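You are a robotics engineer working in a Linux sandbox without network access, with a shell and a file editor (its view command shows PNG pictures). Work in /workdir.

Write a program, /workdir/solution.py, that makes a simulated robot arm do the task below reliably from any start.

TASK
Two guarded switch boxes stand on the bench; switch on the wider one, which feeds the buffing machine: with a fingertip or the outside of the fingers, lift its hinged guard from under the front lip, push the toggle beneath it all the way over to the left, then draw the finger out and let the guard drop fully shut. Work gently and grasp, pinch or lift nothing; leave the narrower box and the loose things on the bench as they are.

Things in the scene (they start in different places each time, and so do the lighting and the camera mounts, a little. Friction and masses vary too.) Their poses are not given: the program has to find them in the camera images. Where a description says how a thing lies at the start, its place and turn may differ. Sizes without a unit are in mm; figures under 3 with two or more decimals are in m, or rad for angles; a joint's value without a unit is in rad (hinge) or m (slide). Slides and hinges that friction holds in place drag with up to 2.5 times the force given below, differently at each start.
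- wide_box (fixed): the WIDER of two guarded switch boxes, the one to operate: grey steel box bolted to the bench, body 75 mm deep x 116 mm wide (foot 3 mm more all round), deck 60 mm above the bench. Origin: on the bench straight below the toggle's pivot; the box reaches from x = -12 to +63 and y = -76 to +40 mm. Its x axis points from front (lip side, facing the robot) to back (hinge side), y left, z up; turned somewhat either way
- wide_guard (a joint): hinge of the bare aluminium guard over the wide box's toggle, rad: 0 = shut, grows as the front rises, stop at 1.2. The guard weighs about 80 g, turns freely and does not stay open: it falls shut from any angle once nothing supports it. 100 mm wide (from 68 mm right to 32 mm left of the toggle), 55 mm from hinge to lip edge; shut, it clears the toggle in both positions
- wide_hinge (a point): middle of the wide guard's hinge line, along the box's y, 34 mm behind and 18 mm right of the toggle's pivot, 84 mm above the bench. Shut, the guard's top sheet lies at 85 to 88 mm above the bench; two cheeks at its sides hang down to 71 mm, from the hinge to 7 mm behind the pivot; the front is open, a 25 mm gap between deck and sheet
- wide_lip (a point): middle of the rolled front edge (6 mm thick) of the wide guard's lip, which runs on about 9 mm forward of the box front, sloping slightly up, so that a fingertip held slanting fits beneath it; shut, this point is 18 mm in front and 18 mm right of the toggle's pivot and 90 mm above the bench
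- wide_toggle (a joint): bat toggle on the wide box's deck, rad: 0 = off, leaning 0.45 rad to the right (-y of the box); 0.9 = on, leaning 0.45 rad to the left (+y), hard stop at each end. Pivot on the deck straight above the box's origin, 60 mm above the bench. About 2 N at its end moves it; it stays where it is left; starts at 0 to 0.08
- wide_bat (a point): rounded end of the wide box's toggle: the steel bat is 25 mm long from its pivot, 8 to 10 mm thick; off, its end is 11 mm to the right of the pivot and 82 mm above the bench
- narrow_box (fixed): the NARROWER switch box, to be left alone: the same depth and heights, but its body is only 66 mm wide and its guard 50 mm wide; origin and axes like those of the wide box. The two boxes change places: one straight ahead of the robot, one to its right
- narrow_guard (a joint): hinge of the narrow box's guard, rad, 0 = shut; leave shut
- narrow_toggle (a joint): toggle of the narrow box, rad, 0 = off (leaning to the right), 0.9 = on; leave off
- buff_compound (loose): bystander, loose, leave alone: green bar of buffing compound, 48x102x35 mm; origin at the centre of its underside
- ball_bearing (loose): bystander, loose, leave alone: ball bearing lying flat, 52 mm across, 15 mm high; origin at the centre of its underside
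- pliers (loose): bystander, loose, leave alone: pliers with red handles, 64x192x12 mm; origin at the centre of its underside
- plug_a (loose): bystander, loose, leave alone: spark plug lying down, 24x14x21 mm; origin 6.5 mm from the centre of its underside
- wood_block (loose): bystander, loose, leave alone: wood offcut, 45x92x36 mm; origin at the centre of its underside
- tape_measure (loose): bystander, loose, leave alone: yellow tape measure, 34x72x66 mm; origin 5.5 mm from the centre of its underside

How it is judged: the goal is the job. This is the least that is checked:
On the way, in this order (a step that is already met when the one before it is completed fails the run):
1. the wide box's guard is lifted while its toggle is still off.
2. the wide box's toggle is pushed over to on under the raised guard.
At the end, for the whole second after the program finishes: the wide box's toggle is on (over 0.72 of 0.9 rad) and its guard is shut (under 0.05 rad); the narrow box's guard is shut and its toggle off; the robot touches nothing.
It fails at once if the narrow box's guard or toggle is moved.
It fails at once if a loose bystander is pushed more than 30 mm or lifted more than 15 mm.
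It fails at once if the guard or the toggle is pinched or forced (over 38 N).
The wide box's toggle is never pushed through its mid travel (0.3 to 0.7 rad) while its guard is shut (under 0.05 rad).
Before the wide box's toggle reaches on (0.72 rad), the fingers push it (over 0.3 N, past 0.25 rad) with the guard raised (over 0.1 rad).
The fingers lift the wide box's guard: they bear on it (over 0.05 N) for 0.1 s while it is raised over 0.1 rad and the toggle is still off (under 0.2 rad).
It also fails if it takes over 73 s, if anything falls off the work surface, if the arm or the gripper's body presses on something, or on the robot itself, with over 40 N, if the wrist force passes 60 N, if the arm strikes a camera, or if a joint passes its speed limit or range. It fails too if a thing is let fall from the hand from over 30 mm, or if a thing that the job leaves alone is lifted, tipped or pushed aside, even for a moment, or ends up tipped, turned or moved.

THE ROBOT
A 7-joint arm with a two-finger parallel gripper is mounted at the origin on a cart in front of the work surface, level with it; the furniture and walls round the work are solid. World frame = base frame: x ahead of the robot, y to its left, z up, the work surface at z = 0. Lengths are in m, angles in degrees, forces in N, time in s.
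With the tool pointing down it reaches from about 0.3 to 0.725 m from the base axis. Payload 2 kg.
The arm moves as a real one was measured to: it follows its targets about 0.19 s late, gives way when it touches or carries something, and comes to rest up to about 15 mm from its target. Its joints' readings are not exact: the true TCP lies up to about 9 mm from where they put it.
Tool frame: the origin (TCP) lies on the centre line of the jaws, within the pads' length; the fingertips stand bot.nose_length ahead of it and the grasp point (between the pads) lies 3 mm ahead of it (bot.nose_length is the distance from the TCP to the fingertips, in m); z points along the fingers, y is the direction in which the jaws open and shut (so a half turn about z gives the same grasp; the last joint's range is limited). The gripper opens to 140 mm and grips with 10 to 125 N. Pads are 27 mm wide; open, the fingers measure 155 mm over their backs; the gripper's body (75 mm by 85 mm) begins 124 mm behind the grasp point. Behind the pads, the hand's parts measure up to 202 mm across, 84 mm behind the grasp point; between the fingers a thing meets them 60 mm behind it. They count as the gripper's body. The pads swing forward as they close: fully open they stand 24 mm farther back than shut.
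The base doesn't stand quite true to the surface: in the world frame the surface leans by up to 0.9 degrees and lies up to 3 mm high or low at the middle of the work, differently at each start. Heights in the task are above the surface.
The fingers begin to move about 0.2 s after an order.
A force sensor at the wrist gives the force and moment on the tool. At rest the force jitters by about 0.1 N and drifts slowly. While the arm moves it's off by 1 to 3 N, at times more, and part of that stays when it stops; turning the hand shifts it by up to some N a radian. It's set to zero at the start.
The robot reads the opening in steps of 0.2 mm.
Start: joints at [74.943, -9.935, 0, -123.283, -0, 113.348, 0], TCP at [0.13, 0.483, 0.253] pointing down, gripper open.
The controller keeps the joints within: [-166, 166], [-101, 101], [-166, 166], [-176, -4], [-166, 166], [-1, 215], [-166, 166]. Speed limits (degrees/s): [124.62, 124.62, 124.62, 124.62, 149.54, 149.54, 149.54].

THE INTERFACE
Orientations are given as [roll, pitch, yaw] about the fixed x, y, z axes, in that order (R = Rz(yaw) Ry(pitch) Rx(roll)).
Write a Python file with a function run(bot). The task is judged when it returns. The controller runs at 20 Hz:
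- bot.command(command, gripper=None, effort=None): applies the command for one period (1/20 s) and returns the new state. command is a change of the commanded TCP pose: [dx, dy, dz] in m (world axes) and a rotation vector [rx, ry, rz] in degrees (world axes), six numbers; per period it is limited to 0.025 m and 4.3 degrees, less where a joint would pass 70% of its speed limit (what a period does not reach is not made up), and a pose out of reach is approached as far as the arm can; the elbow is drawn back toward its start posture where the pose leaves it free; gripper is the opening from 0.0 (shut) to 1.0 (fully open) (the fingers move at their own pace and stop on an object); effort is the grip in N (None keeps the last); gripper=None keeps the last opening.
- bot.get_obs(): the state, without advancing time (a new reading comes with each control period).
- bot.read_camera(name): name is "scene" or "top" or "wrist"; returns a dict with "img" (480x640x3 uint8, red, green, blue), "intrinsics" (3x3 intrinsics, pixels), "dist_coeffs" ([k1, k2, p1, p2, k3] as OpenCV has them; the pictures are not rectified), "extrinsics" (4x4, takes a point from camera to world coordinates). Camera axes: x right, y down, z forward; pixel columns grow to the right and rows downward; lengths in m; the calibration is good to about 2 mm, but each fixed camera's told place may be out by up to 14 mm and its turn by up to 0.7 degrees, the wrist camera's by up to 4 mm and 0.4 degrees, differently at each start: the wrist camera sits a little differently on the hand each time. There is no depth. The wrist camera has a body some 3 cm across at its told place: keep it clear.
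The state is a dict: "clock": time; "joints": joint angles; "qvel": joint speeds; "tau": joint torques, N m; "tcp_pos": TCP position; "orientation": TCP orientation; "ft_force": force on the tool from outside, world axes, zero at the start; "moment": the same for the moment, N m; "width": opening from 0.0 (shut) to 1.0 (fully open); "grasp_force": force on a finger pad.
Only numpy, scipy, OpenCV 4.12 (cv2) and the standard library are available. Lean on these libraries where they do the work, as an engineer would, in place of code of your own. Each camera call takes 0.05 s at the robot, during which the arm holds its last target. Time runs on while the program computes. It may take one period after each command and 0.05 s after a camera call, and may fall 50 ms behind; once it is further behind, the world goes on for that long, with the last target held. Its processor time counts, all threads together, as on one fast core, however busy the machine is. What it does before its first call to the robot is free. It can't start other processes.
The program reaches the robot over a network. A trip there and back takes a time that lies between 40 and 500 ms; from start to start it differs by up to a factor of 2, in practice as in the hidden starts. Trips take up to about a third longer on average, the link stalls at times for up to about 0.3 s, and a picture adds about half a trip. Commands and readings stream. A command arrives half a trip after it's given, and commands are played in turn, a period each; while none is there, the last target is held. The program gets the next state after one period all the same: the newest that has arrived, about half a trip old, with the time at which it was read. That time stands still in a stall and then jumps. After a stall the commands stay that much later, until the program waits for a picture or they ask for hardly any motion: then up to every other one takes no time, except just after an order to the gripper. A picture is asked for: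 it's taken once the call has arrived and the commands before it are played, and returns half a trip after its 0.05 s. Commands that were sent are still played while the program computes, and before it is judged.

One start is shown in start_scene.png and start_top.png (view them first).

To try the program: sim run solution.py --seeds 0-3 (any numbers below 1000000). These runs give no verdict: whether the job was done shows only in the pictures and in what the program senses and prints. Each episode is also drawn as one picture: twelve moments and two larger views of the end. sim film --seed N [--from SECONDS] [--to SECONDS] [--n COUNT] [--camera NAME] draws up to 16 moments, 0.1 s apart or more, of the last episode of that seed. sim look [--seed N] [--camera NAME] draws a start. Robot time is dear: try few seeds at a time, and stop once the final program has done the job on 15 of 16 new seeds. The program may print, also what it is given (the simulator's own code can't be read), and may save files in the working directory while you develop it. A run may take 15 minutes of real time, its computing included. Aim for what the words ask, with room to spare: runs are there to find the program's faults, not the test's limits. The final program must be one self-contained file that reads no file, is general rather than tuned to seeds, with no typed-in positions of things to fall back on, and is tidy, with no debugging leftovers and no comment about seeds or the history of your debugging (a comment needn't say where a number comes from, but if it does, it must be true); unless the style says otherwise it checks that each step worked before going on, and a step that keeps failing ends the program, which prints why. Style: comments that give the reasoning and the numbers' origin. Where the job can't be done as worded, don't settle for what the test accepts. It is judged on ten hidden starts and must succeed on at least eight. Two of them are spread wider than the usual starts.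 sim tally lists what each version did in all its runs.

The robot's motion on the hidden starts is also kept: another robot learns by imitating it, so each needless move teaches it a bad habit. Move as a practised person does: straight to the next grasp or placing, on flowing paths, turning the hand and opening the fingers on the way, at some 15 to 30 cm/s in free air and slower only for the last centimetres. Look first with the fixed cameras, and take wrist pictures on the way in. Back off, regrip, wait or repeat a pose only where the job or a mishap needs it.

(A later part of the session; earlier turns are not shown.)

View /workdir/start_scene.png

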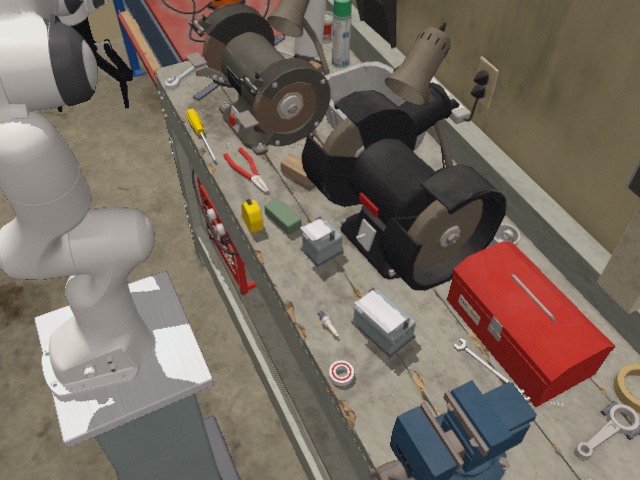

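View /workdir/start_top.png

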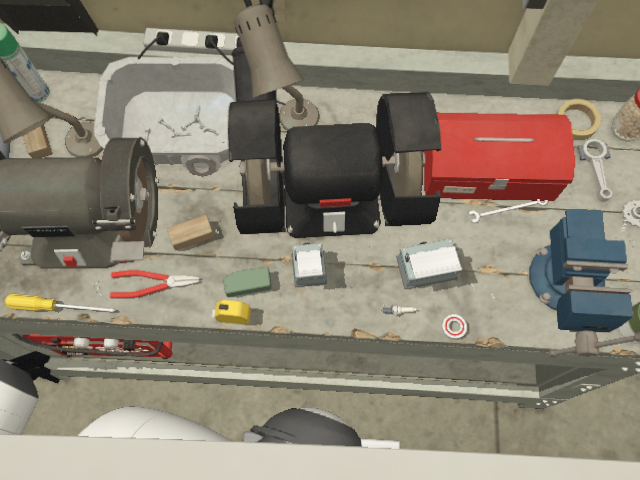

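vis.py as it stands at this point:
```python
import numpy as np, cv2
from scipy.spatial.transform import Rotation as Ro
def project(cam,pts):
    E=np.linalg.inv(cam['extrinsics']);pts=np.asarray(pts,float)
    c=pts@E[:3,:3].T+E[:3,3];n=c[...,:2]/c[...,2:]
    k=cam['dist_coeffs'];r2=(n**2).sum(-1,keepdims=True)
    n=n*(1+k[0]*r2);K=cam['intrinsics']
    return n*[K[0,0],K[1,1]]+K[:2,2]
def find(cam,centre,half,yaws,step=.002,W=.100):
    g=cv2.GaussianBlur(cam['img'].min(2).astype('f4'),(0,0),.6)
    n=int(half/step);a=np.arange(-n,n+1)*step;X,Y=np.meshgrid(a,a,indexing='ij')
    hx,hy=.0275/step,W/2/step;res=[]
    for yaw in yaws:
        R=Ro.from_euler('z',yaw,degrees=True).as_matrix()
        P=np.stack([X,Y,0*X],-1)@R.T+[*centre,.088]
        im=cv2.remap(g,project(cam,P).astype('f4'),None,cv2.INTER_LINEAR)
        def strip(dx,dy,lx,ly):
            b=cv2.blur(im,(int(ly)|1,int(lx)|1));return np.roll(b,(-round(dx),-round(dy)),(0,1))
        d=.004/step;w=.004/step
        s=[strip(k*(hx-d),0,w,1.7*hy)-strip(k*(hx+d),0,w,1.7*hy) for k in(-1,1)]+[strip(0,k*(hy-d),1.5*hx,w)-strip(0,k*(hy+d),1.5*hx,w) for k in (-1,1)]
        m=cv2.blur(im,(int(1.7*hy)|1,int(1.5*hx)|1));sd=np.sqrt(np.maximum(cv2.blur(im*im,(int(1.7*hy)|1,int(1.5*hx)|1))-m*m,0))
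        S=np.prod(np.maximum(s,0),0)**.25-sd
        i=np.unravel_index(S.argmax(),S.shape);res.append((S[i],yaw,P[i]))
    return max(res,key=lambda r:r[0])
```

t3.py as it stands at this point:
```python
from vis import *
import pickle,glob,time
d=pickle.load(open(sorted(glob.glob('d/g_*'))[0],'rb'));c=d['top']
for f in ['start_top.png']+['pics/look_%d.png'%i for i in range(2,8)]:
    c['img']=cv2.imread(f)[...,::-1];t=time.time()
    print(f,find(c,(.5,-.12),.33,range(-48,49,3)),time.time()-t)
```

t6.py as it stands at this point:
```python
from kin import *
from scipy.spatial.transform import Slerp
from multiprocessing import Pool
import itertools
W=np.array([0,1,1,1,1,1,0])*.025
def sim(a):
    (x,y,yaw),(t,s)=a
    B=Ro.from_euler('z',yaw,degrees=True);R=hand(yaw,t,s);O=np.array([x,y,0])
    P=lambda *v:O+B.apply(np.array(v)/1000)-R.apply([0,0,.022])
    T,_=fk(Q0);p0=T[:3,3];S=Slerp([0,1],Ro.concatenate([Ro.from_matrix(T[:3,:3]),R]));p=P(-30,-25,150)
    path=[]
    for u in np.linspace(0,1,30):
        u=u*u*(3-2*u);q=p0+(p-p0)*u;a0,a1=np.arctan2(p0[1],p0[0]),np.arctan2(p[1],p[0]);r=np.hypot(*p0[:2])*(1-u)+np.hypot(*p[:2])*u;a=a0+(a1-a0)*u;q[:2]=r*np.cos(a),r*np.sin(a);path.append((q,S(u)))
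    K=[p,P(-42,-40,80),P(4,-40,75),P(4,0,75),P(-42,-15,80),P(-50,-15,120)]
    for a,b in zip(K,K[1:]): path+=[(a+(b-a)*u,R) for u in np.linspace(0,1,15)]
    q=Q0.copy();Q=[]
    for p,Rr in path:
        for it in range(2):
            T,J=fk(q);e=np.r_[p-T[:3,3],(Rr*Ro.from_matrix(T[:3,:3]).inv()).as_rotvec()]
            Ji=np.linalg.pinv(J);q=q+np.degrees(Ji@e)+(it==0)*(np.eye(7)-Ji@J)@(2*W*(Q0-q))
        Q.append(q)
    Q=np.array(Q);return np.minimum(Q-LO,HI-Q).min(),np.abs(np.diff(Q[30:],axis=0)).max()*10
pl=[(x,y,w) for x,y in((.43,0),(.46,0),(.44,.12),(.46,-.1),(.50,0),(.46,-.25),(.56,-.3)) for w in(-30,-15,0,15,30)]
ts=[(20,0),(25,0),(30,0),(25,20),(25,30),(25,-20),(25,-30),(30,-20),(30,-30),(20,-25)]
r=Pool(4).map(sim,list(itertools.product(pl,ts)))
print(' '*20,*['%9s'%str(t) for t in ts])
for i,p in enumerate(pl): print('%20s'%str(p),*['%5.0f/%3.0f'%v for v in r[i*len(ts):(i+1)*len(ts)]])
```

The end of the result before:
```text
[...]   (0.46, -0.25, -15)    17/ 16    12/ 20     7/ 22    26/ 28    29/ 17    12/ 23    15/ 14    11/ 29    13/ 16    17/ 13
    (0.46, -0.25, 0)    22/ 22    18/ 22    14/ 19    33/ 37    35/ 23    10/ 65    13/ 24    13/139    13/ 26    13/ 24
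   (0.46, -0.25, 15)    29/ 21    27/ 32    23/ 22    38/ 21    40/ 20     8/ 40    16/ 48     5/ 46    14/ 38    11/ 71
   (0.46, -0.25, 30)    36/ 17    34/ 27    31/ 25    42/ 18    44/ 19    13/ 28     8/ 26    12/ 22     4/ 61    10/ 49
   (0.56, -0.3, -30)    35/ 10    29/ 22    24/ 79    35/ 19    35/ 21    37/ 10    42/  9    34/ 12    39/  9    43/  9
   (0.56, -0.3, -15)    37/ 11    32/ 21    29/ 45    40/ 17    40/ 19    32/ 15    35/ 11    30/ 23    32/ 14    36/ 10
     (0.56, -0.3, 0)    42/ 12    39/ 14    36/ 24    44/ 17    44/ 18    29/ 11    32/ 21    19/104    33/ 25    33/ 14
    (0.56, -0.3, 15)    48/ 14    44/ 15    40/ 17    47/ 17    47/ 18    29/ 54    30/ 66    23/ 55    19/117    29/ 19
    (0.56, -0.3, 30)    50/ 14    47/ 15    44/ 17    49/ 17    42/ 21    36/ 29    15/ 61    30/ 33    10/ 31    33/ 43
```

```bash
cd /workdir; cat > t7.py <<'E'
import pickle,glob,cv2,numpy as np
from vis import *
ims=[]
for f in sorted(glob.glob('d/e_*')):
    d=pickle.load(open(f,'rb'));w=[p for p in d['pics'] if p[0]=='wrist'];c=w[0][1];o=w[0][2]
    R=Ro.from_euler('xyz',o['orientation'],degrees=True);row=[]
    for sg,u0 in((1,110),(-1,480)):
        im=cv2.resize((255*(c['img'][250:340,u0:u0+100,::-1]/255.)**.6).astype('u1'),None,fx=8,fy=8,interpolation=cv2.INTER_CUBIC)
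        for p in([-13.5,70,-2],[13.5,70,-2],[-13.5,77.5,-2],[-13.5,77.5,-40]):
            uv=project(c,o['tcp_pos']+R.apply(np.array(p)*[1,sg,1]/1000));cv2.circle(im,tuple(((uv-[u0,250]+.5)*8).astype(int)),4,(0,255,0),-1)
        row.append(im)
    ims.append(np.hstack(row))
    c=w[2][1];o=w[2][2];R=Ro.from_euler('xyz',o['orientation'],degrees=True)
    print([project(c,o['tcp_pos']+R.apply([-.0135,y,.022])) for y in(.0075,0,-.0075)])
cv2.imwrite('d/m.png',np.vstack(ims))
E
python3 t7.py
```

View /workdir/d/m.png

```text
[array([321.70064197, 253.73374834]), array([338.21186205, 253.71506228]), array([354.70170242, 253.69087498])]
[array([322.32856897, 252.54478769]), array([338.85839668, 252.52251767]), array([355.36745847, 252.49509548])]
```

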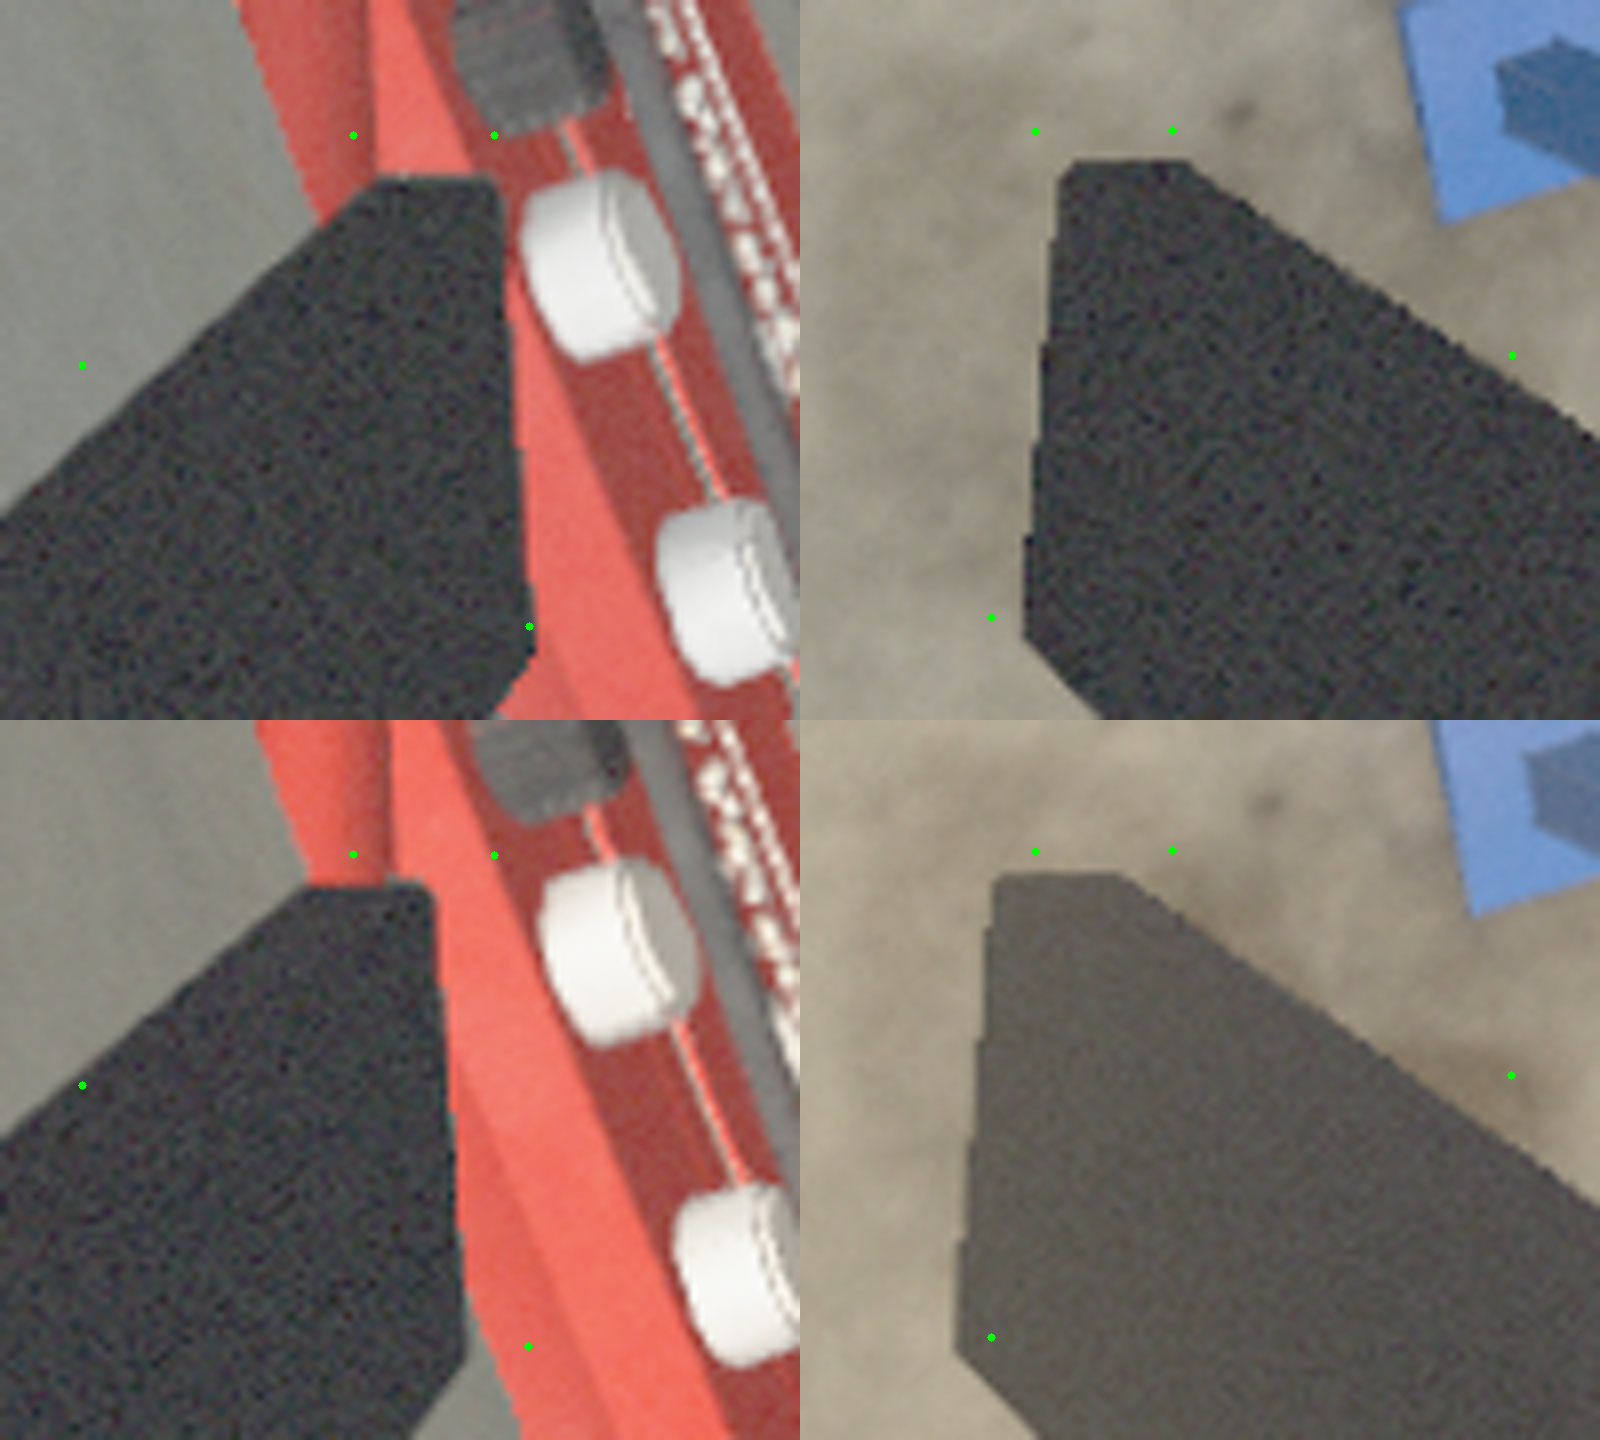

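```bash
cd /workdir; cat > vis.py <<'E'
import cv2
import numpy as np
from scipy.ndimage import map_coordinates
from scipy.optimize import least_squares
from scipy.spatial.transform import Rotation, Slerp

MM = 1e-3
GUARD_Y = (-68 * MM, 32 * MM)
GUARD_X = (-21 * MM, 34 * MM)
GUARD_TOP = 88 * MM
LIP = np.array([-18, 0, 90]) * MM
LIP_RADIUS = 3 * MM
PAD_HALF_WIDTH = 13.5 * MM
PAD_THICKNESS = 7.5 * MM


class Frame:
    """A rigid pose: maps its own coordinates to the world's and back."""

    def __init__(self, origin, turn):
        self.origin, self.turn = np.asarray(origin, float), turn

    def to_world(self, points):
        return self.turn.apply(points) + self.origin

    def to_local(self, points):
        return self.turn.apply(points - self.origin, inverse=True)

    def moved(self, shift, yaw=0.0):
        return Frame(self.to_world(shift), self.turn * about_z(yaw))


def about_z(degrees):
    return Rotation.from_euler("z", degrees, degrees=True)


def project(camera, points):
    to_camera = np.linalg.inv(camera["extrinsics"])
    pixels, _ = cv2.projectPoints(
        points.reshape(-1, 3), cv2.Rodrigues(to_camera[:3, :3])[0], to_camera[:3, 3],
        camera["intrinsics"], camera["dist_coeffs"])
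    return pixels.reshape(*points.shape[:-1], 2)


def find_wide_box(camera):
    cell = 2.5 * MM
    xs, ys = np.arange(0.33, 0.75, cell), np.arange(-0.52, 0.32, cell)
    grid = np.stack(np.meshgrid(xs, ys, [GUARD_TOP], indexing="ij"), -1)[:, :, 0]
    pixels = cv2.resize(project(camera, grid[::1, ::1]).astype(np.float32), (len(ys), len(xs)))
    plan = cv2.remap(camera["img"].min(axis=2).astype(np.float32), pixels, None, cv2.INTER_LINEAR)
    half = np.array([np.ptp(GUARD_X), np.ptp(GUARD_Y)]) / 2
    offsets = np.stack(np.mgrid[-26:27, -26:27], -1) * cell
    best = (-np.inf, None)

    def mean_over(image, mask):
        return cv2.filter2D(image, -1, (mask / mask.sum()).astype(np.float32))

    for yaw in range(-48, 49, 4):
        local = offsets @ about_z(yaw).as_matrix()[:2, :2]
        inside = np.all(np.abs(local) < half - 3 * MM, axis=-1)
        level = mean_over(plan, inside)
        spread = np.sqrt(np.maximum(mean_over(plan ** 2, inside) - level ** 2, 0))
        contrast = 1.0
        for axis in (0, 1):
            beside = np.abs(local[..., 1 - axis]) < 0.8 * half[1 - axis]
            for side in (-1, 1):
                rim = beside & (np.abs(side * local[..., axis] - half[axis] - 4.5 * MM) < 2.5 * MM)
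                contrast = contrast * np.maximum(level - mean_over(plan, rim), 0)
        score = contrast ** 0.25 - spread
        peak = np.unravel_index(score.argmax(), score.shape)
        if score[peak] > best[0]:
            centre = [np.mean(GUARD_X), np.mean(GUARD_Y), GUARD_TOP]
            best = score[peak], Frame(grid[peak], about_z(yaw)).moved(-np.array(centre))
    return best


class Outline:
    def __init__(self, *edges):
        points, outward, owner = [], [], []
        for index, (start, end, out) in enumerate(edges):
            count = int(np.linalg.norm(np.subtract(end, start)) / (1.5 * MM)) + 2
            points += list(np.linspace(start, end, count))
            outward += [(np.subtract(end, start) / count, out)] * count
            owner += [index] * count
        self.points, self.owner = np.array(points), np.array(owner)
        self.along, self.out = np.array(outward).transpose(1, 0, 2)

    def seen(self, camera, frame):
        pixels, along, out = (project(camera, frame.to_world(self.points + step))
                              for step in (0, self.along, self.out * MM))
        normals = (along - pixels)[:, ::-1] * [1, -1]
        normals *= np.sign(np.sum(normals * (out - pixels), axis=1, keepdims=True))
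        return pixels, normals / np.linalg.norm(normals, axis=1, keepdims=True)


def fit_outline(camera, image, outline, guesses, reach, full_contrast, turn=True):
    smooth = cv2.GaussianBlur(image.astype(np.float32), (0, 0), 0.8)
    gradient = np.dstack([cv2.Sobel(smooth, cv2.CV_32F, *d, scale=-1 / 8 / full_contrast) for d in ((1, 0), (0, 1))])

    def strength(g):
        return np.maximum(g, -0.5 * g)

    margin = reach + 200
    padded = np.pad(gradient, ((margin, margin), (margin, margin), (0, 0)))
    best = -np.inf
    for guess in guesses:
        pixels, normals = outline.seen(camera, guess)
        votes = 0
        for (u, v), normal in zip(np.rint(pixels).astype(int) + margin, normals.astype(np.float32)):
            votes = votes + np.clip(padded[v - reach:v + reach + 1, u - reach:u + reach + 1] @ normal, 0, 1)
        if votes.max() > best:
            best, frame = votes.max(), guess
            shift = np.array(np.unravel_index(votes.argmax(), votes.shape))[::-1] - reach
    pixels, normals = outline.seen(camera, frame)
    pixels = pixels + shift
    start, pose = frame, np.zeros(4)
    for window in (5, 3, 2):
        steps = np.arange(-window, window + 0.01, 0.1)
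        probes = pixels[:, None] + steps[:, None] * normals[:, None]
        profile = strength(sum(normals[:, i, None] * map_coordinates(gradient[..., i], probes.T[::-1], order=3).T for i in (0, 1)))
        found = probes[np.arange(len(probes)), profile.argmax(axis=1)]
        weight = np.minimum(profile.max(axis=1), 1)

        def misses(pose):
            moved = start.moved(pose[:3] * MM, pose[3] * turn)
            return np.sum((project(camera, moved.to_world(outline.points)) - found) * normals, axis=1)

        pose = least_squares(lambda p: np.r_[weight * misses(p), 0.02 * p], pose, loss="soft_l1", f_scale=0.4).x
        frame = start.moved(pose[:3] * MM, pose[3] * turn)
        miss = misses(pose)
        pixels, normals = outline.seen(camera, frame)
    hits = (np.abs(miss) < 1.2) & (weight > 0.4)
    global DBG; DBG=(found,miss,hits)
    return frame, np.bincount(outline.owner, hits) / np.bincount(outline.owner)


def pad_outline():
    edges = []
    for side in (-1, 1):
        x, inner, outer, z = -PAD_HALF_WIDTH, side * 70 * MM, side * 77.5 * MM, -2 * MM
        edges += [((x + 2 * MM, inner, z), (-x - 2 * MM, inner, z), (0, -side, 0)),
                  ((x, inner + side * 1.5 * MM, z), (x, outer - side * 1.5 * MM, z), (-1, 0, 0)),
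                  ((x, outer, z - 4 * MM), (x, outer, z - 35 * MM), (-1, side, 0))]
    return Outline(*edges)


def guard_outline(eye):
    sight = (LIP - eye) * [1, 0, 1]
    grazing = np.cross([0, 1, 0], sight / np.linalg.norm(sight))
    x, _, z = LIP + LIP_RADIUS * grazing
    right, left = GUARD_Y
    back = GUARD_X[1]
    return Outline(((x, right + 3 * MM, z), (x, left - 3 * MM, z), (-1, 0, 0)),
                   ((back, right + 3 * MM, GUARD_TOP), (back, left - 3 * MM, GUARD_TOP), (1, 0, 0)),
                   ((-10 * MM, right, GUARD_TOP), (back - 4 * MM, right, GUARD_TOP), (0, -1, 0)),
                   ((-10 * MM, left, GUARD_TOP), (back - 4 * MM, left, GUARD_TOP), (0, 1, 0)))
E
cat > t8.py <<'E'
import pickle,glob,time,vis
from vis import *
np.set_printoptions(precision=2,suppress=True,linewidth=200)
ims=[]
def draw(c,box):
    u0,v0,u1,v1=box;im=cv2.resize(c['img'][v0:v1,u0:u1,::-1],None,fx=4,fy=4,interpolation=cv2.INTER_CUBIC)
    for p,h in zip(vis.DBG[0],vis.DBG[2]): cv2.circle(im,tuple(((p-[u0,v0]+.5)*4).astype(int)),2,(0,200,0) if h else (0,0,255),-1)
    return im
for f in sorted(glob.glob('d/e_*')):
    d=pickle.load(open(f,'rb'));w=[p for p in d['pics'] if p[0]=='wrist'];c=w[0][1];o=w[0][2]
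    t=time.process_time();s,box=find_wide_box(d['pics'][0][1]);print(s,box.origin*1000,box.turn.as_rotvec(degrees=True),time.process_time()-t)
    tool=Frame(o['tcp_pos'],Rotation.from_euler('xyz',o['orientation'],degrees=True));t=time.process_time()
    ol=pad_outline();fr,h=fit_outline(c,-np.log(c['img'].max(2)+10.),ol,[tool],20,.15,False);dl=tool.to_local(fr.origin);print('pad',dl*1000,h,time.process_time()-t,[vis.DBG[1][ol.owner==i].mean().round(2) for i in range(6)])
    o=w[2][2];print(project(w[2][1],Frame(o['tcp_pos'],Rotation.from_euler('xyz',o['orientation'],degrees=True)).to_world(dl+[[-.0135,0,.022]])))
    row=[]
    for k in (1,2):
        c=w[k][1];t=time.process_time();ol=guard_outline(box.to_local(c['extrinsics'][:3,3]))
        fr,h=fit_outline(c,c['img'].min(2),ol,[box.moved([0,0,z],a) for z in(-.01,0,.01) for a in(-3,0,3)],70,10)
        print('guard',fr.origin*1000,fr.turn.as_rotvec(degrees=True),h,time.process_time()-t,[np.median(vis.DBG[1][ol.owner==i]).round(2) for i in range(4)]);row.append(draw(c,(255,180,505,320)))
    ims.append(np.hstack(row))
cv2.imwrite('d/m.png',np.vstack(ims))
E
python3 t8.py
```

View /workdir/d/m.png

```text
87.39555 [474.77  63.41   0.  ] [ 0.  0. -4.] 2.987187154
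pad [ 1.9  -0.98 -1.59] [1.   0.   1.   0.94 1.   1.  ] 0.18749371699999973 [np.float64(-0.22), np.float64(-1.67), np.float64(-0.28), np.float64(0.84), np.float64(-0.35), np.float64(0.81)]
[[340.49 258.62]]
guard [469.29  63.39   9.92] [ 0.    0.   -1.96] [0.98 0.5  1.   0.93] 0.2044922680000001 [np.float64(0.21), np.float64(0.57), np.float64(-0.12), np.float64(-0.05)]
guard [468.85  63.35   9.9 ] [ 0.   0.  -2.1] [0.94 0.55 1.   0.93] 0.26242244999999986 [np.float64(0.23), np.float64(0.51), np.float64(-0.1), np.float64(-0.07)]
75.86075 [ 516.06 -253.08    0.  ] [0. 0. 8.] 3.0767169150000004
pad [ 1.35  2.67 -1.35] [1.   0.25 1.   1.   1.   1.  ] 0.13448639099999937 [np.float64(-0.18), np.float64(-1.21), np.float64(-0.18), np.float64(0.44), np.float64(-0.31), np.float64(0.39)]
[[333.06 256.15]]
guard [ 509.27 -273.92   32.63] [ 0.    0.   10.63] [0.92 0.23 0.   1.  ] 0.27880125799999966 [np.float64(0.01), np.float64(0.11), np.float64(0.98), np.float64(0.06)]
guard [ 530.17 -276.76    4.27] [ 0.    0.   10.73] [1.   0.19 1.   1.  ] 0.24608338200000013 [np.float64(0.15), np.float64(0.72), np.float64(-0.22), np.float64(-0.17)]
```

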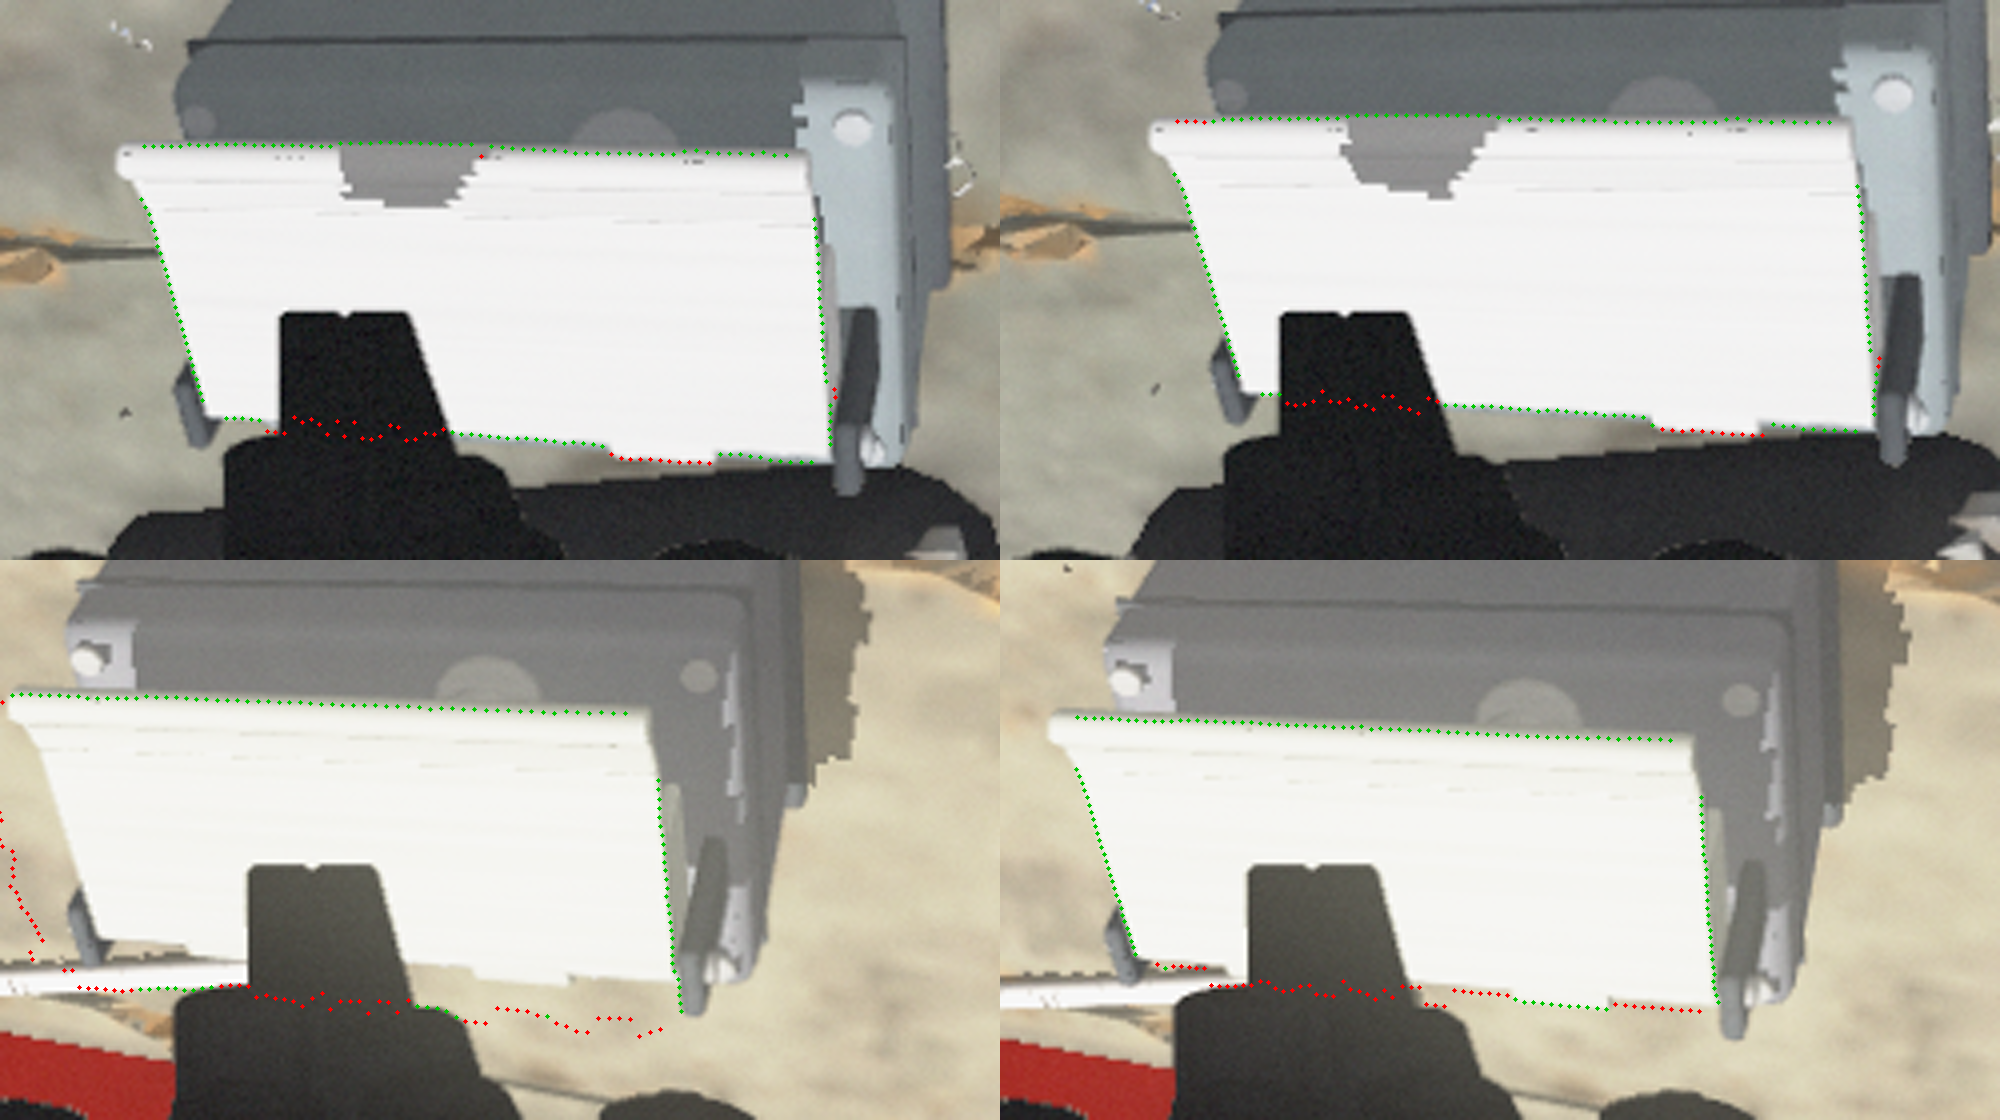

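```bash
cd /workdir; cat > vis.py <<'E'
import cv2
import numpy as np
from scipy.interpolate import make_interp_spline
from scipy.ndimage import map_coordinates
from scipy.optimize import least_squares
from scipy.spatial.transform import Rotation, Slerp

MM = 1e-3
PERIOD = 0.05
GUARD_X = np.array([-20.5, 34]) * MM
GUARD_Y = np.array([-68, 32]) * MM
GUARD_TOP = 88 * MM
GUARD_CENTRE = np.array([GUARD_X.mean(), GUARD_Y.mean(), GUARD_TOP])
LIP = np.array([-18, 0, 90]) * MM
LIP_RADIUS = 3 * MM
PAD_HALF_WIDTH = 13.5 * MM
PAD_THICKNESS = 7.5 * MM


class Frame:
    """A rigid pose, mapping its own coordinates to the world's and back."""

    def __init__(self, origin, turn):
        self.origin, self.turn = np.asarray(origin, float), turn

    def to_world(self, points):
        return self.turn.apply(points) + self.origin

    def to_local(self, points):
        return self.turn.apply(points - self.origin, inverse=True)

    def moved(self, shift, yaw=0.0):
        return Frame(self.to_world(shift), self.turn * about_z(yaw))


def about_z(degrees):
    return Rotation.from_euler("z", degrees, degrees=True)


class Picture:
    def __init__(self, shot):
        self.rgb = cv2.undistort(shot["img"], shot["intrinsics"], np.asarray(shot["dist_coeffs"])).astype(np.float32)
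        self.whiteness = self.rgb.min(axis=2)
        self.eye = shot["extrinsics"][:3, 3]
        self.matrix = shot["intrinsics"] @ np.linalg.inv(shot["extrinsics"])[:3]

    def project(self, points):
        rays = points @ self.matrix[:, :3].T + self.matrix[:, 3]
        return rays[:, :2] / rays[:, 2:]

    def plan(self, frame, cell, radius):
        axes = frame.turn.as_matrix() * cell
        corner = frame.to_world([-radius * cell, -radius * cell, 0])
        warp = self.matrix @ np.vstack([np.c_[axes[:, 1], axes[:, 0], corner], [0, 0, 1]])
        return cv2.warpPerspective(self.whiteness, warp, (2 * radius + 1,) * 2,
                                   flags=cv2.INTER_LINEAR | cv2.WARP_INVERSE_MAP, borderMode=cv2.BORDER_REPLICATE)


def search_guard(picture, planes, reach, cell, full_step):
    half = np.rint(np.array([np.ptp(GUARD_X), np.ptp(GUARD_Y)]) / 2 / cell).astype(int)
    border = half.max() + 4
    radius = int(reach / cell) + border
    best = (-np.inf, None)
    for plane in planes:
        plan = picture.plan(plane, cell, radius)
        score = 1.0
        for axis in (0, 1):
            step = (np.roll(plan, -2, axis) - np.roll(plan, 2, axis)) / full_step
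            size = [1, 1]
            size[axis] = int(1.8 * half[1 - axis]) | 1
            for side in (-1, 1):
                edge = cv2.blur(np.clip(-side * step, 0, 1), size)
                score = score * np.roll(edge, -side * half[axis], axis)
        score = score[border:-border, border:-border]
        peak = np.unravel_index(score.argmax(), score.shape)
        if score[peak] > best[0]:
            centre = (np.array(peak) + border - radius) * cell
            best = score[peak], plane.moved(np.r_[centre, 0] - GUARD_CENTRE)
    return best[1], max(best[0], 0) ** 0.25


def fit_edges(picture, image, edges, frame, windows, full_slope, may_turn):
    samples = 24
    starts, ends, outward = (np.array(column, float) for column in zip(*edges))
    points = np.linspace(starts, ends, samples, axis=1).reshape(-1, 3)
    along, outward = (np.repeat(v, samples, axis=0) for v in ((ends - starts) / samples, outward * MM))
    smooth = cv2.GaussianBlur(image, (0, 0), 0.8)

    def seen(pose, offset=0.0):
        return picture.project(frame.moved(pose[:3] * MM, pose[3] * may_turn).to_world(points + offset))

    def misses(pose):
        return np.sum((seen(pose) - found) * normals, axis=1)

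    pose = np.zeros(4)
    for window in windows:
        pixels = seen(pose)
        normals = (seen(pose, along) - pixels)[:, ::-1] * [1, -1]
        normals *= np.sign(np.sum(normals * (seen(pose, outward) - pixels), axis=1, keepdims=True))
        normals /= np.linalg.norm(normals, axis=1, keepdims=True)
        steps = np.arange(-window, window + 0.05, 0.1)
        probes = pixels[:, None] + steps[:, None] * normals[:, None]
        fall = -np.gradient(map_coordinates(smooth, probes.T[::-1]).T, steps, axis=1) / full_slope
        strength = np.maximum(fall, -0.5 * fall)
        found = probes[np.arange(len(probes)), strength.argmax(axis=1)]
        weight = np.minimum(strength.max(axis=1), 1)
        pose = least_squares(lambda p: np.r_[weight * misses(p), 0.02 * p], pose, loss="soft_l1", f_scale=0.3).x
    hits = (np.abs(misses(pose)) < 1.2) & (weight > 0.3)
    global DBG; DBG=(found,misses(pose),hits)
    return frame.moved(pose[:3] * MM, pose[3] * may_turn), hits.reshape(-1, samples).mean(axis=1)


def pad_edges():
    edges = []
    for side in (-1, 1):
        x, inner, outer, z = -13.1 * MM, side * 70 * MM, side * 77.2 * MM, -2 * MM
        edges += [((x + 2 * MM, inner, z), (-x - 2 * MM, inner, z), (0, -side, 0)),
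                  ((x, outer, z - 4 * MM), (x, outer, z - 35 * MM), (-1, side, 0))]
    return edges


def guard_edges(eye):
    sight = (LIP - eye) * [1, 0, 1]
    x, _, z = LIP + LIP_RADIUS * np.cross([0, 1, 0], sight / np.linalg.norm(sight))
    right, left = GUARD_Y
    return [((x, right + 3 * MM, z), (x, left - 3 * MM, z), (-1, 0, 0)),
            ((-8 * MM, right, GUARD_TOP), (26 * MM, right, GUARD_TOP), (0, -1, 0)),
            ((-8 * MM, left, GUARD_TOP), (26 * MM, left, GUARD_TOP), (0, 1, 0))]


def top_find(p):
    return search_guard(p,[Frame([.5,-.1,GUARD_TOP],about_z(a)) for a in range(-48,49,4)],.36,2.5*MM,100)
def wrist_find(p,box):
    b,s=search_guard(p,[box.moved(GUARD_CENTRE+[0,0,z*MM],a) for z in range(-12,17,4) for a in (-4,-2,0,2,4)],.05,.8*MM,40)
    return (*fit_edges(p,p.whiteness,guard_edges(b.to_local(p.eye)),b,(5,3,2),10,True),s,b)
def pad_find(p,tool):
    fr,h=fit_edges(p,-np.log(p.rgb.max(2)+10),pad_edges(),tool,(16,6,2),.15,False);return tool.to_local(fr.origin),h
E
cat > t8.py <<'E'
import pickle,glob,time,vis,sys
from vis import *
cv2.setNumThreads(1)
np.set_printoptions(precision=2,suppress=True,linewidth=200)
ims=[]
def draw(c,box):
    u0,v0,u1,v1=box;im=cv2.resize(c.rgb.astype('u1')[v0:v1,u0:u1,::-1],None,fx=4,fy=4,interpolation=cv2.INTER_CUBIC)
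    for p,h in zip(vis.DBG[0],vis.DBG[2]): cv2.circle(im,tuple(((p-[u0,v0]+.5)*4).astype(int)),2,(0,200,0) if h else (0,0,255),-1)
    return im
for f in sorted(glob.glob('d/e_*')):
    d=pickle.load(open(f,'rb'));w=[p for p in d['pics'] if p[0]=='wrist'];o=w[0][2]
    t=time.process_time();box,s=top_find(Picture(d['pics'][0][1]));print(s,box.origin*1000,box.turn.as_rotvec(degrees=True),time.process_time()-t)
    tool=Frame(o['tcp_pos'],Rotation.from_euler('xyz',o['orientation'],degrees=True));t=time.process_time()
    dl,h=pad_find(Picture(w[0][1]),tool);print('pad',dl*1000,h,time.process_time()-t,vis.DBG[1].reshape(4,-1).mean(1))
    o=w[2][2];print(Picture(w[2][1]).project(Frame(o['tcp_pos'],Rotation.from_euler('xyz',o['orientation'],degrees=True)).to_world(dl+[[-.0131,0,.022]])))
    for k in (1,2,3,4,5):
        t=time.process_time();c=Picture(w[k][1]);fr,h,s,b=wrist_find(c,box)
        print('guard',fr.origin*1000,fr.turn.as_rotvec(degrees=True),h,s,b.origin*1000,time.process_time()-t)
c=d['pics'][0][1]
for f in ['start_top.png']+['pics/look_%d.png'%i for i in range(2,8)]:
    c['img']=cv2.imread(f)[...,::-1].copy();b,s=top_find(Picture(c))
    uv=Picture(c).project(b.to_world(GUARD_CENTRE)[None])[0];cv2.circle(c['img'],tuple(uv.astype(int)),30,(150,150,150),-1)
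    b2,s2=top_find(Picture(c));print(f,s,b.origin,b.turn.as_rotvec(degrees=True)[2],'second',s2,b2.origin)
E
OMP_NUM_THREADS=1 python3 t8.py
```

```text
0.8338004 [474.71  65.17   0.  ] [ 0.  0. -4.] 0.18281660399999988
pad [ 1.38 -0.86 -2.01] [1. 1. 1. 1.] 0.10387044999999984 [-0.28 -0.55  0.43  0.82]
[[340.3  258.61]]
guard [469.24  63.53  10.2 ] [ 0.    0.   -2.04] [0.96 1.   0.96] 0.9095017 [467.59  62.79  12.  ] 0.17047225199999994
guard [468.68  63.49  10.26] [ 0.    0.   -2.08] [1.   1.   0.92] 0.92137796 [467.59  62.79  12.  ] 0.18914818700000002
guard [420.38 110.39   7.49] [ 0.    0.   -1.41] [0.67 0.04 0.25] 0.25292522 [423.84 110.34   4.  ] 0.18056959399999983
guard [438.69  68.51  13.15] [ 0.    0.   -1.54] [0.75 0.17 0.54] 0.32888666 [440.52  66.94  12.  ] 0.1766664229999999
guard [469.9   65.83  10.56] [ 0.    0.   -2.08] [0.71 0.88 0.54] 0.44748375 [470.84  64.28   8.  ] 0.17833082000000022
0.7404642 [ 514.47 -251.46    0.  ] [0. 0. 8.] 0.174031029
pad [ 0.81  2.73 -1.59] [1. 1. 1. 1.] 0.12516882800000007 [-0.25 -0.37  0.28  0.38]
[[332.94 255.98]]
guard [ 530.   -276.92    5.13] [ 0.    0.   10.43] [1. 1. 1.] 0.84848696 [ 529.48 -278.15    4.  ] 0.1812329939999997
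guard [ 529.88 -276.43    4.97] [ 0.    0.   10.38] [1. 1. 1.] 0.8032424 [ 528.99 -277.56    4.  ] 0.17557732999999986
guard [ 476.3  -272.59   -1.18] [ 0.   0.  10.4] [0.83 0.17 0.42] 0.28622 [ 473.43 -271.11    4.  ] 0.18620980499999984
guard [ 515.57 -265.23  -14.79] [ 0.    0.   10.75] [0.75 0.33 0.58] 0.2196612 [ 510.18 -263.01   -8.  ] 0.17103291500000006
guard [ 532.09 -273.15    4.62] [ 0.    0.   10.56] [0.75 0.96 0.75] 0.50591516 [ 531.16 -274.52    4.  ] 0.17544040999999977
start_top.png 0.7326246 [ 0.43 -0.2   0.  ] 8.000000000000002 second 0.44269124 [0.42 0.08 0.  ]
pics/look_2.png 0.7774611 [ 0.45 -0.    0.  ] -8.000000000000002 second 0.41451645 [ 0.07 -0.08  0.  ]
pics/look_3.png 0.7057018 [ 0.43 -0.19  0.  ] 12.000000000000002 second 0.34330446 [0.42 0.08 0.  ]
pics/look_4.png 0.65441436 [0.4  0.15 0.  ] 4.0 second 0.37884045 [ 0.83 -0.22  0.  ]
pics/look_5.png 0.7728446 [ 0.42 -0.28  0.  ] 0.0 second 0.42871293 [0.35 0.31 0.  ]
pics/look_6.png 0.7538586 [ 0.44 -0.08  0.  ] -12.000000000000002 second 0.35965693 [ 0.44 -0.31  0.  ]
pics/look_7.png 0.80257165 [ 0.5 -0.2  0. ] 20.000000000000004 second 0.36844572 [0.49 0.05 0.  ]
```

```bash
cd /workdir; cat > t9.py <<'E'
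import re
src=open('t6.py').read().split('pl=[')[0].replace('P(-42,-40,80),P(4,-40,75)','P(-45,-40,62),P(4,-40,75)')
exec(src)
def choose(x,y,yaw,D0):
    B=Ro.from_euler('z',yaw,degrees=True);tip=np.array([x,y,0])+B.apply([-.045,-.04,.062])
    def room(t,s): return np.linalg.norm(tip-hand(yaw,t,s).apply([0,0,.351])-[0,0,.333])
    for t,s in [(28,s) for s in range(0,31,5)]+[(t,30) for t in range(26,13,-2)]:
        s=max((s,-s),key=lambda s:room(t,s))
        if room(t,s)>=D0: break
    return t,s
pl=[(x,y,w) for x,y in((.41,0),(.435,0),(.46,0),(.44,.12),(.46,-.1),(.50,0),(.43,-.2),(.46,-.25),(.56,-.3)) for w in(-30,-15,-5,0,5,15,30)]
Ds=(.30,.31,.32,.33)
jobs=[(p,choose(*p,D)) for p in pl for D in Ds]
r=Pool(4).map(sim,jobs)
for i,p in enumerate(pl): print('%20s'%str(p),*['%10s %3.0f/%3.0f'%(jobs[k][1],*r[k]) for k in range(i*4,i*4+4)])
E
OMP_NUM_THREADS=1 python3 t9.py
```

```text
      (0.41, 0, -30)  (28, -20)  10/ 11  (28, -20)  10/ 11  (28, -20)  10/ 11  (28, -25)  15/ 10
      (0.41, 0, -15)  (28, -30)  10/ 12  (28, -30)  10/ 12  (26, -30)  11/ 12  (24, -30)  12/ 11
       (0.41, 0, -5)   (22, 30)   4/ 19   (20, 30)   5/ 19   (18, 30)   7/ 19   (16, 30)   8/ 19
        (0.41, 0, 0)   (28, 30)   3/ 19   (26, 30)   5/ 20   (24, 30)   6/ 20   (22, 30)   8/ 20
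        (0.41, 0, 5)   (28, 25)   3/ 19   (28, 25)   3/ 19   (28, 30)   8/ 20   (28, 30)   8/ 20
       (0.41, 0, 15)   (28, 15)   2/ 18   (28, 20)   7/ 19   (28, 20)   7/ 19   (28, 20)   7/ 19
       (0.41, 0, 30)    (28, 5)   2/ 18    (28, 5)   2/ 18   (28, 10)   7/ 19   (28, 10)   7/ 19
     (0.435, 0, -30)  (28, -15)   9/ 13  (28, -15)   9/ 13  (28, -15)   9/ 13  (28, -20)  14/ 11
     (0.435, 0, -15)  (28, -25)  10/ 14  (28, -25)  10/ 14  (28, -30)  14/ 12  (28, -30)  14/ 12
      (0.435, 0, -5)   (28, 30)   2/ 18   (26, 30)   4/ 19   (22, 30)   7/ 19   (20, 30)   9/ 20
       (0.435, 0, 0)   (28, 25)   3/ 18   (28, 30)   7/ 19   (28, 30)   7/ 19   (26, 30)   8/ 20
       (0.435, 0, 5)   (28, 20)   3/ 18   (28, 25)   7/ 19   (28, 25)   7/ 19   (28, 30)  11/ 20
      (0.435, 0, 15)   (28, 10)   1/ 17   (28, 15)   6/ 18   (28, 15)   6/ 18   (28, 20)  10/ 20
      (0.435, 0, 30)    (28, 0)   1/ 19    (28, 5)   6/ 18    (28, 5)   6/ 18    (28, 5)   6/ 18
      (0.46, 0, -30)  (28, -10)   9/ 15  (28, -10)   9/ 15  (28, -15)  14/ 13  (28, -15)  14/ 13
      (0.46, 0, -15)  (28, -20)  10/ 16  (28, -20)  10/ 16  (28, -25)  14/ 13  (28, -25)  14/ 13
       (0.46, 0, -5)  (28, -25)   9/ 18  (28, -30)  12/ 15  (28, -30)  12/ 15  (26, -30)  13/ 14
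        (0.46, 0, 0)   (28, 20)   3/ 21   (28, 25)   6/ 19   (28, 25)   6/ 19   (28, 30)  10/ 18
        (0.46, 0, 5)   (28, 15)   3/ 21   (28, 20)   7/ 19   (28, 20)   7/ 19   (28, 25)  11/ 19
       (0.46, 0, 15)    (28, 5)   2/ 22   (28, 10)   5/ 20   (28, 10)   5/ 20   (28, 15)  10/ 19
       (0.46, 0, 30)    (28, 0)   6/ 22    (28, 0)   6/ 22    (28, 0)   6/ 22    (28, 0)   6/ 22
   (0.44, 0.12, -30)    (28, 0)   7/ 17   (28, -5)  11/ 14   (28, -5)  11/ 14   (28, -5)  11/ 14
   (0.44, 0.12, -15)  (28, -10)   8/ 16  (28, -10)   8/ 16  (28, -15)  13/ 13  (28, -15)  13/ 13
    (0.44, 0.12, -5)  (28, -15)   8/ 18  (28, -20)  12/ 15  (28, -20)  12/ 15  (28, -20)  12/ 15
     (0.44, 0.12, 0)  (28, -20)   9/ 17  (28, -20)   9/ 17  (28, -25)  13/ 14  (28, -25)  13/ 14
     (0.44, 0.12, 5)  (28, -25)  11/ 16  (28, -25)  11/ 16  (28, -30)  14/ 14  (28, -30)  14/ 14
    (0.44, 0.12, 15)   (28, 20)   2/ 22   (28, 25)   6/ 19   (28, 25)   6/ 19   (28, 30)  10/ 21
    (0.44, 0.12, 30)    (28, 5)   1/ 23   (28, 10)   5/ 20   (28, 10)   5/ 20   (28, 15)   9/ 20
   (0.46, -0.1, -30)  (28, -15)  10/ 17  (28, -15)  10/ 17  (28, -20)  13/ 14  (28, -20)  13/ 14
   (0.46, -0.1, -15)   (28, 20)   3/ 22   (28, 25)   6/ 20   (28, 25)   6/ 20   (28, 30)   9/ 19
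    (0.46, -0.1, -5)   (28, 10)   3/ 22   (28, 15)   6/ 20   (28, 15)   6/ 20   (28, 20)  10/ 19
     (0.46, -0.1, 0)    (28, 5)   2/ 23   (28, 10)   5/ 21   (28, 10)   5/ 21   (28, 15)   9/ 19
     (0.46, -0.1, 5)    (28, 0)   1/ 23    (28, 5)   5/ 22    (28, 5)   5/ 22   (28, 10)   9/ 20
    (0.46, -0.1, 15)    (28, 0)   6/ 23    (28, 0)   6/ 23    (28, 0)   6/ 23    (28, 0)   6/ 23
    (0.46, -0.1, 30)    (28, 0)  15/ 22    (28, 0)  15/ 22    (28, 0)  15/ 22    (28, 0)  15/ 22
       (0.5, 0, -30)    (28, 0)   9/ 31   (28, -5)  13/ 20   (28, -5)  13/ 20   (28, -5)  13/ 20
       (0.5, 0, -15)   (28, -5)   7/ 42  (28, -10)  11/ 27  (28, -15)  14/ 19  (28, -15)  14/ 19
        (0.5, 0, -5)  (28, -15)  10/ 30  (28, -15)  10/ 30  (28, -20)  13/ 21  (28, -25)  16/ 16
         (0.5, 0, 0)    (28, 5)   3/ 28   (28, 10)   4/ 30   (28, 15)   6/ 27   (28, 20)   9/ 24
         (0.5, 0, 5)    (28, 0)   3/ 21    (28, 5)   4/ 30   (28, 10)   7/ 28   (28, 15)   9/ 25
        (0.5, 0, 15)    (28, 0)   6/ 32    (28, 0)   6/ 32    (28, 0)   6/ 32    (28, 5)   9/ 28
        (0.5, 0, 30)    (28, 0)  13/ 29    (28, 0)  13/ 29    (28, 0)  13/ 29    (28, 0)  13/ 29
   (0.43, -0.2, -30)  (28, -25)  12/ 16  (28, -25)  12/ 16  (28, -30)  15/ 13  (28, -30)  15/ 13
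   (0.43, -0.2, -15)    (28, 5)   2/ 22   (28, 10)   5/ 21   (28, 15)   8/ 19   (28, 15)   8/ 19
    (0.43, -0.2, -5)    (28, 0)   3/ 23    (28, 0)   3/ 23    (28, 5)   7/ 21    (28, 5)   7/ 21
     (0.43, -0.2, 0)    (28, 0)   5/ 23    (28, 0)   5/ 23    (28, 0)   5/ 23    (28, 5)   9/ 20
     (0.43, -0.2, 5)    (28, 0)   8/ 22    (28, 0)   8/ 22    (28, 0)   8/ 22    (28, 0)   8/ 22
    (0.43, -0.2, 15)    (28, 0)  14/ 22    (28, 0)  14/ 22    (28, 0)  14/ 22    (28, 0)  14/ 22
    (0.43, -0.2, 30)    (28, 0)  23/ 30    (28, 0)  23/ 30    (28, 0)  23/ 30    (28, 0)  23/ 30
  (0.46, -0.25, -30)    (28, 0)   6/ 20    (28, 0)   6/ 20    (28, 5)   7/ 31   (28, 15)   9/ 27
  (0.46, -0.25, -15)    (28, 0)   9/ 36    (28, 0)   9/ 36    (28, 0)   9/ 36    (28, 0)   9/ 36
   (0.46, -0.25, -5)    (28, 0)  13/ 31    (28, 0)  13/ 31    (28, 0)  13/ 31    (28, 0)  13/ 31
    (0.46, -0.25, 0)    (28, 0)  16/ 30    (28, 0)  16/ 30    (28, 0)  16/ 30    (28, 0)  16/ 30
    (0.46, -0.25, 5)    (28, 0)  18/ 30    (28, 0)  18/ 30    (28, 0)  18/ 30    (28, 0)  18/ 30
   (0.46, -0.25, 15)    (28, 0)  24/ 36    (28, 0)  24/ 36    (28, 0)  24/ 36    (28, 0)  24/ 36
   (0.46, -0.25, 30)    (28, 0)  31/ 47    (28, 0)  31/ 47    (28, 0)  31/ 47    (28, 0)  31/ 47
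   (0.56, -0.3, -30)    (28, 0)  26/ 60    (28, 0)  26/ 60    (28, 0)  26/ 60    (28, 0)  26/ 60
   (0.56, -0.3, -15)    (28, 0)  30/ 40    (28, 0)  30/ 40    (28, 0)  30/ 40    (28, 0)  30/ 40
    (0.56, -0.3, -5)    (28, 0)  35/ 28    (28, 0)  35/ 28    (28, 0)  35/ 28    (28, 0)  35/ 28
     (0.56, -0.3, 0)    (28, 0)  37/ 23    (28, 0)  37/ 23    (28, 0)  37/ 23    (28, 0)  37/ 23
     (0.56, -0.3, 5)    (28, 0)  39/ 18    (28, 0)  39/ 18    (28, 0)  39/ 18    (28, 0)  39/ 18
    (0.56, -0.3, 15)    (28, 0)  42/ 17    (28, 0)  42/ 17    (28, 0)  42/ 17    (28, 0)  42/ 17
    (0.56, -0.3, 30)    (28, 0)  45/ 16    (28, 0)  45/ 16    (28, 0)  45/ 16    (28, 0)  45/ 16
```

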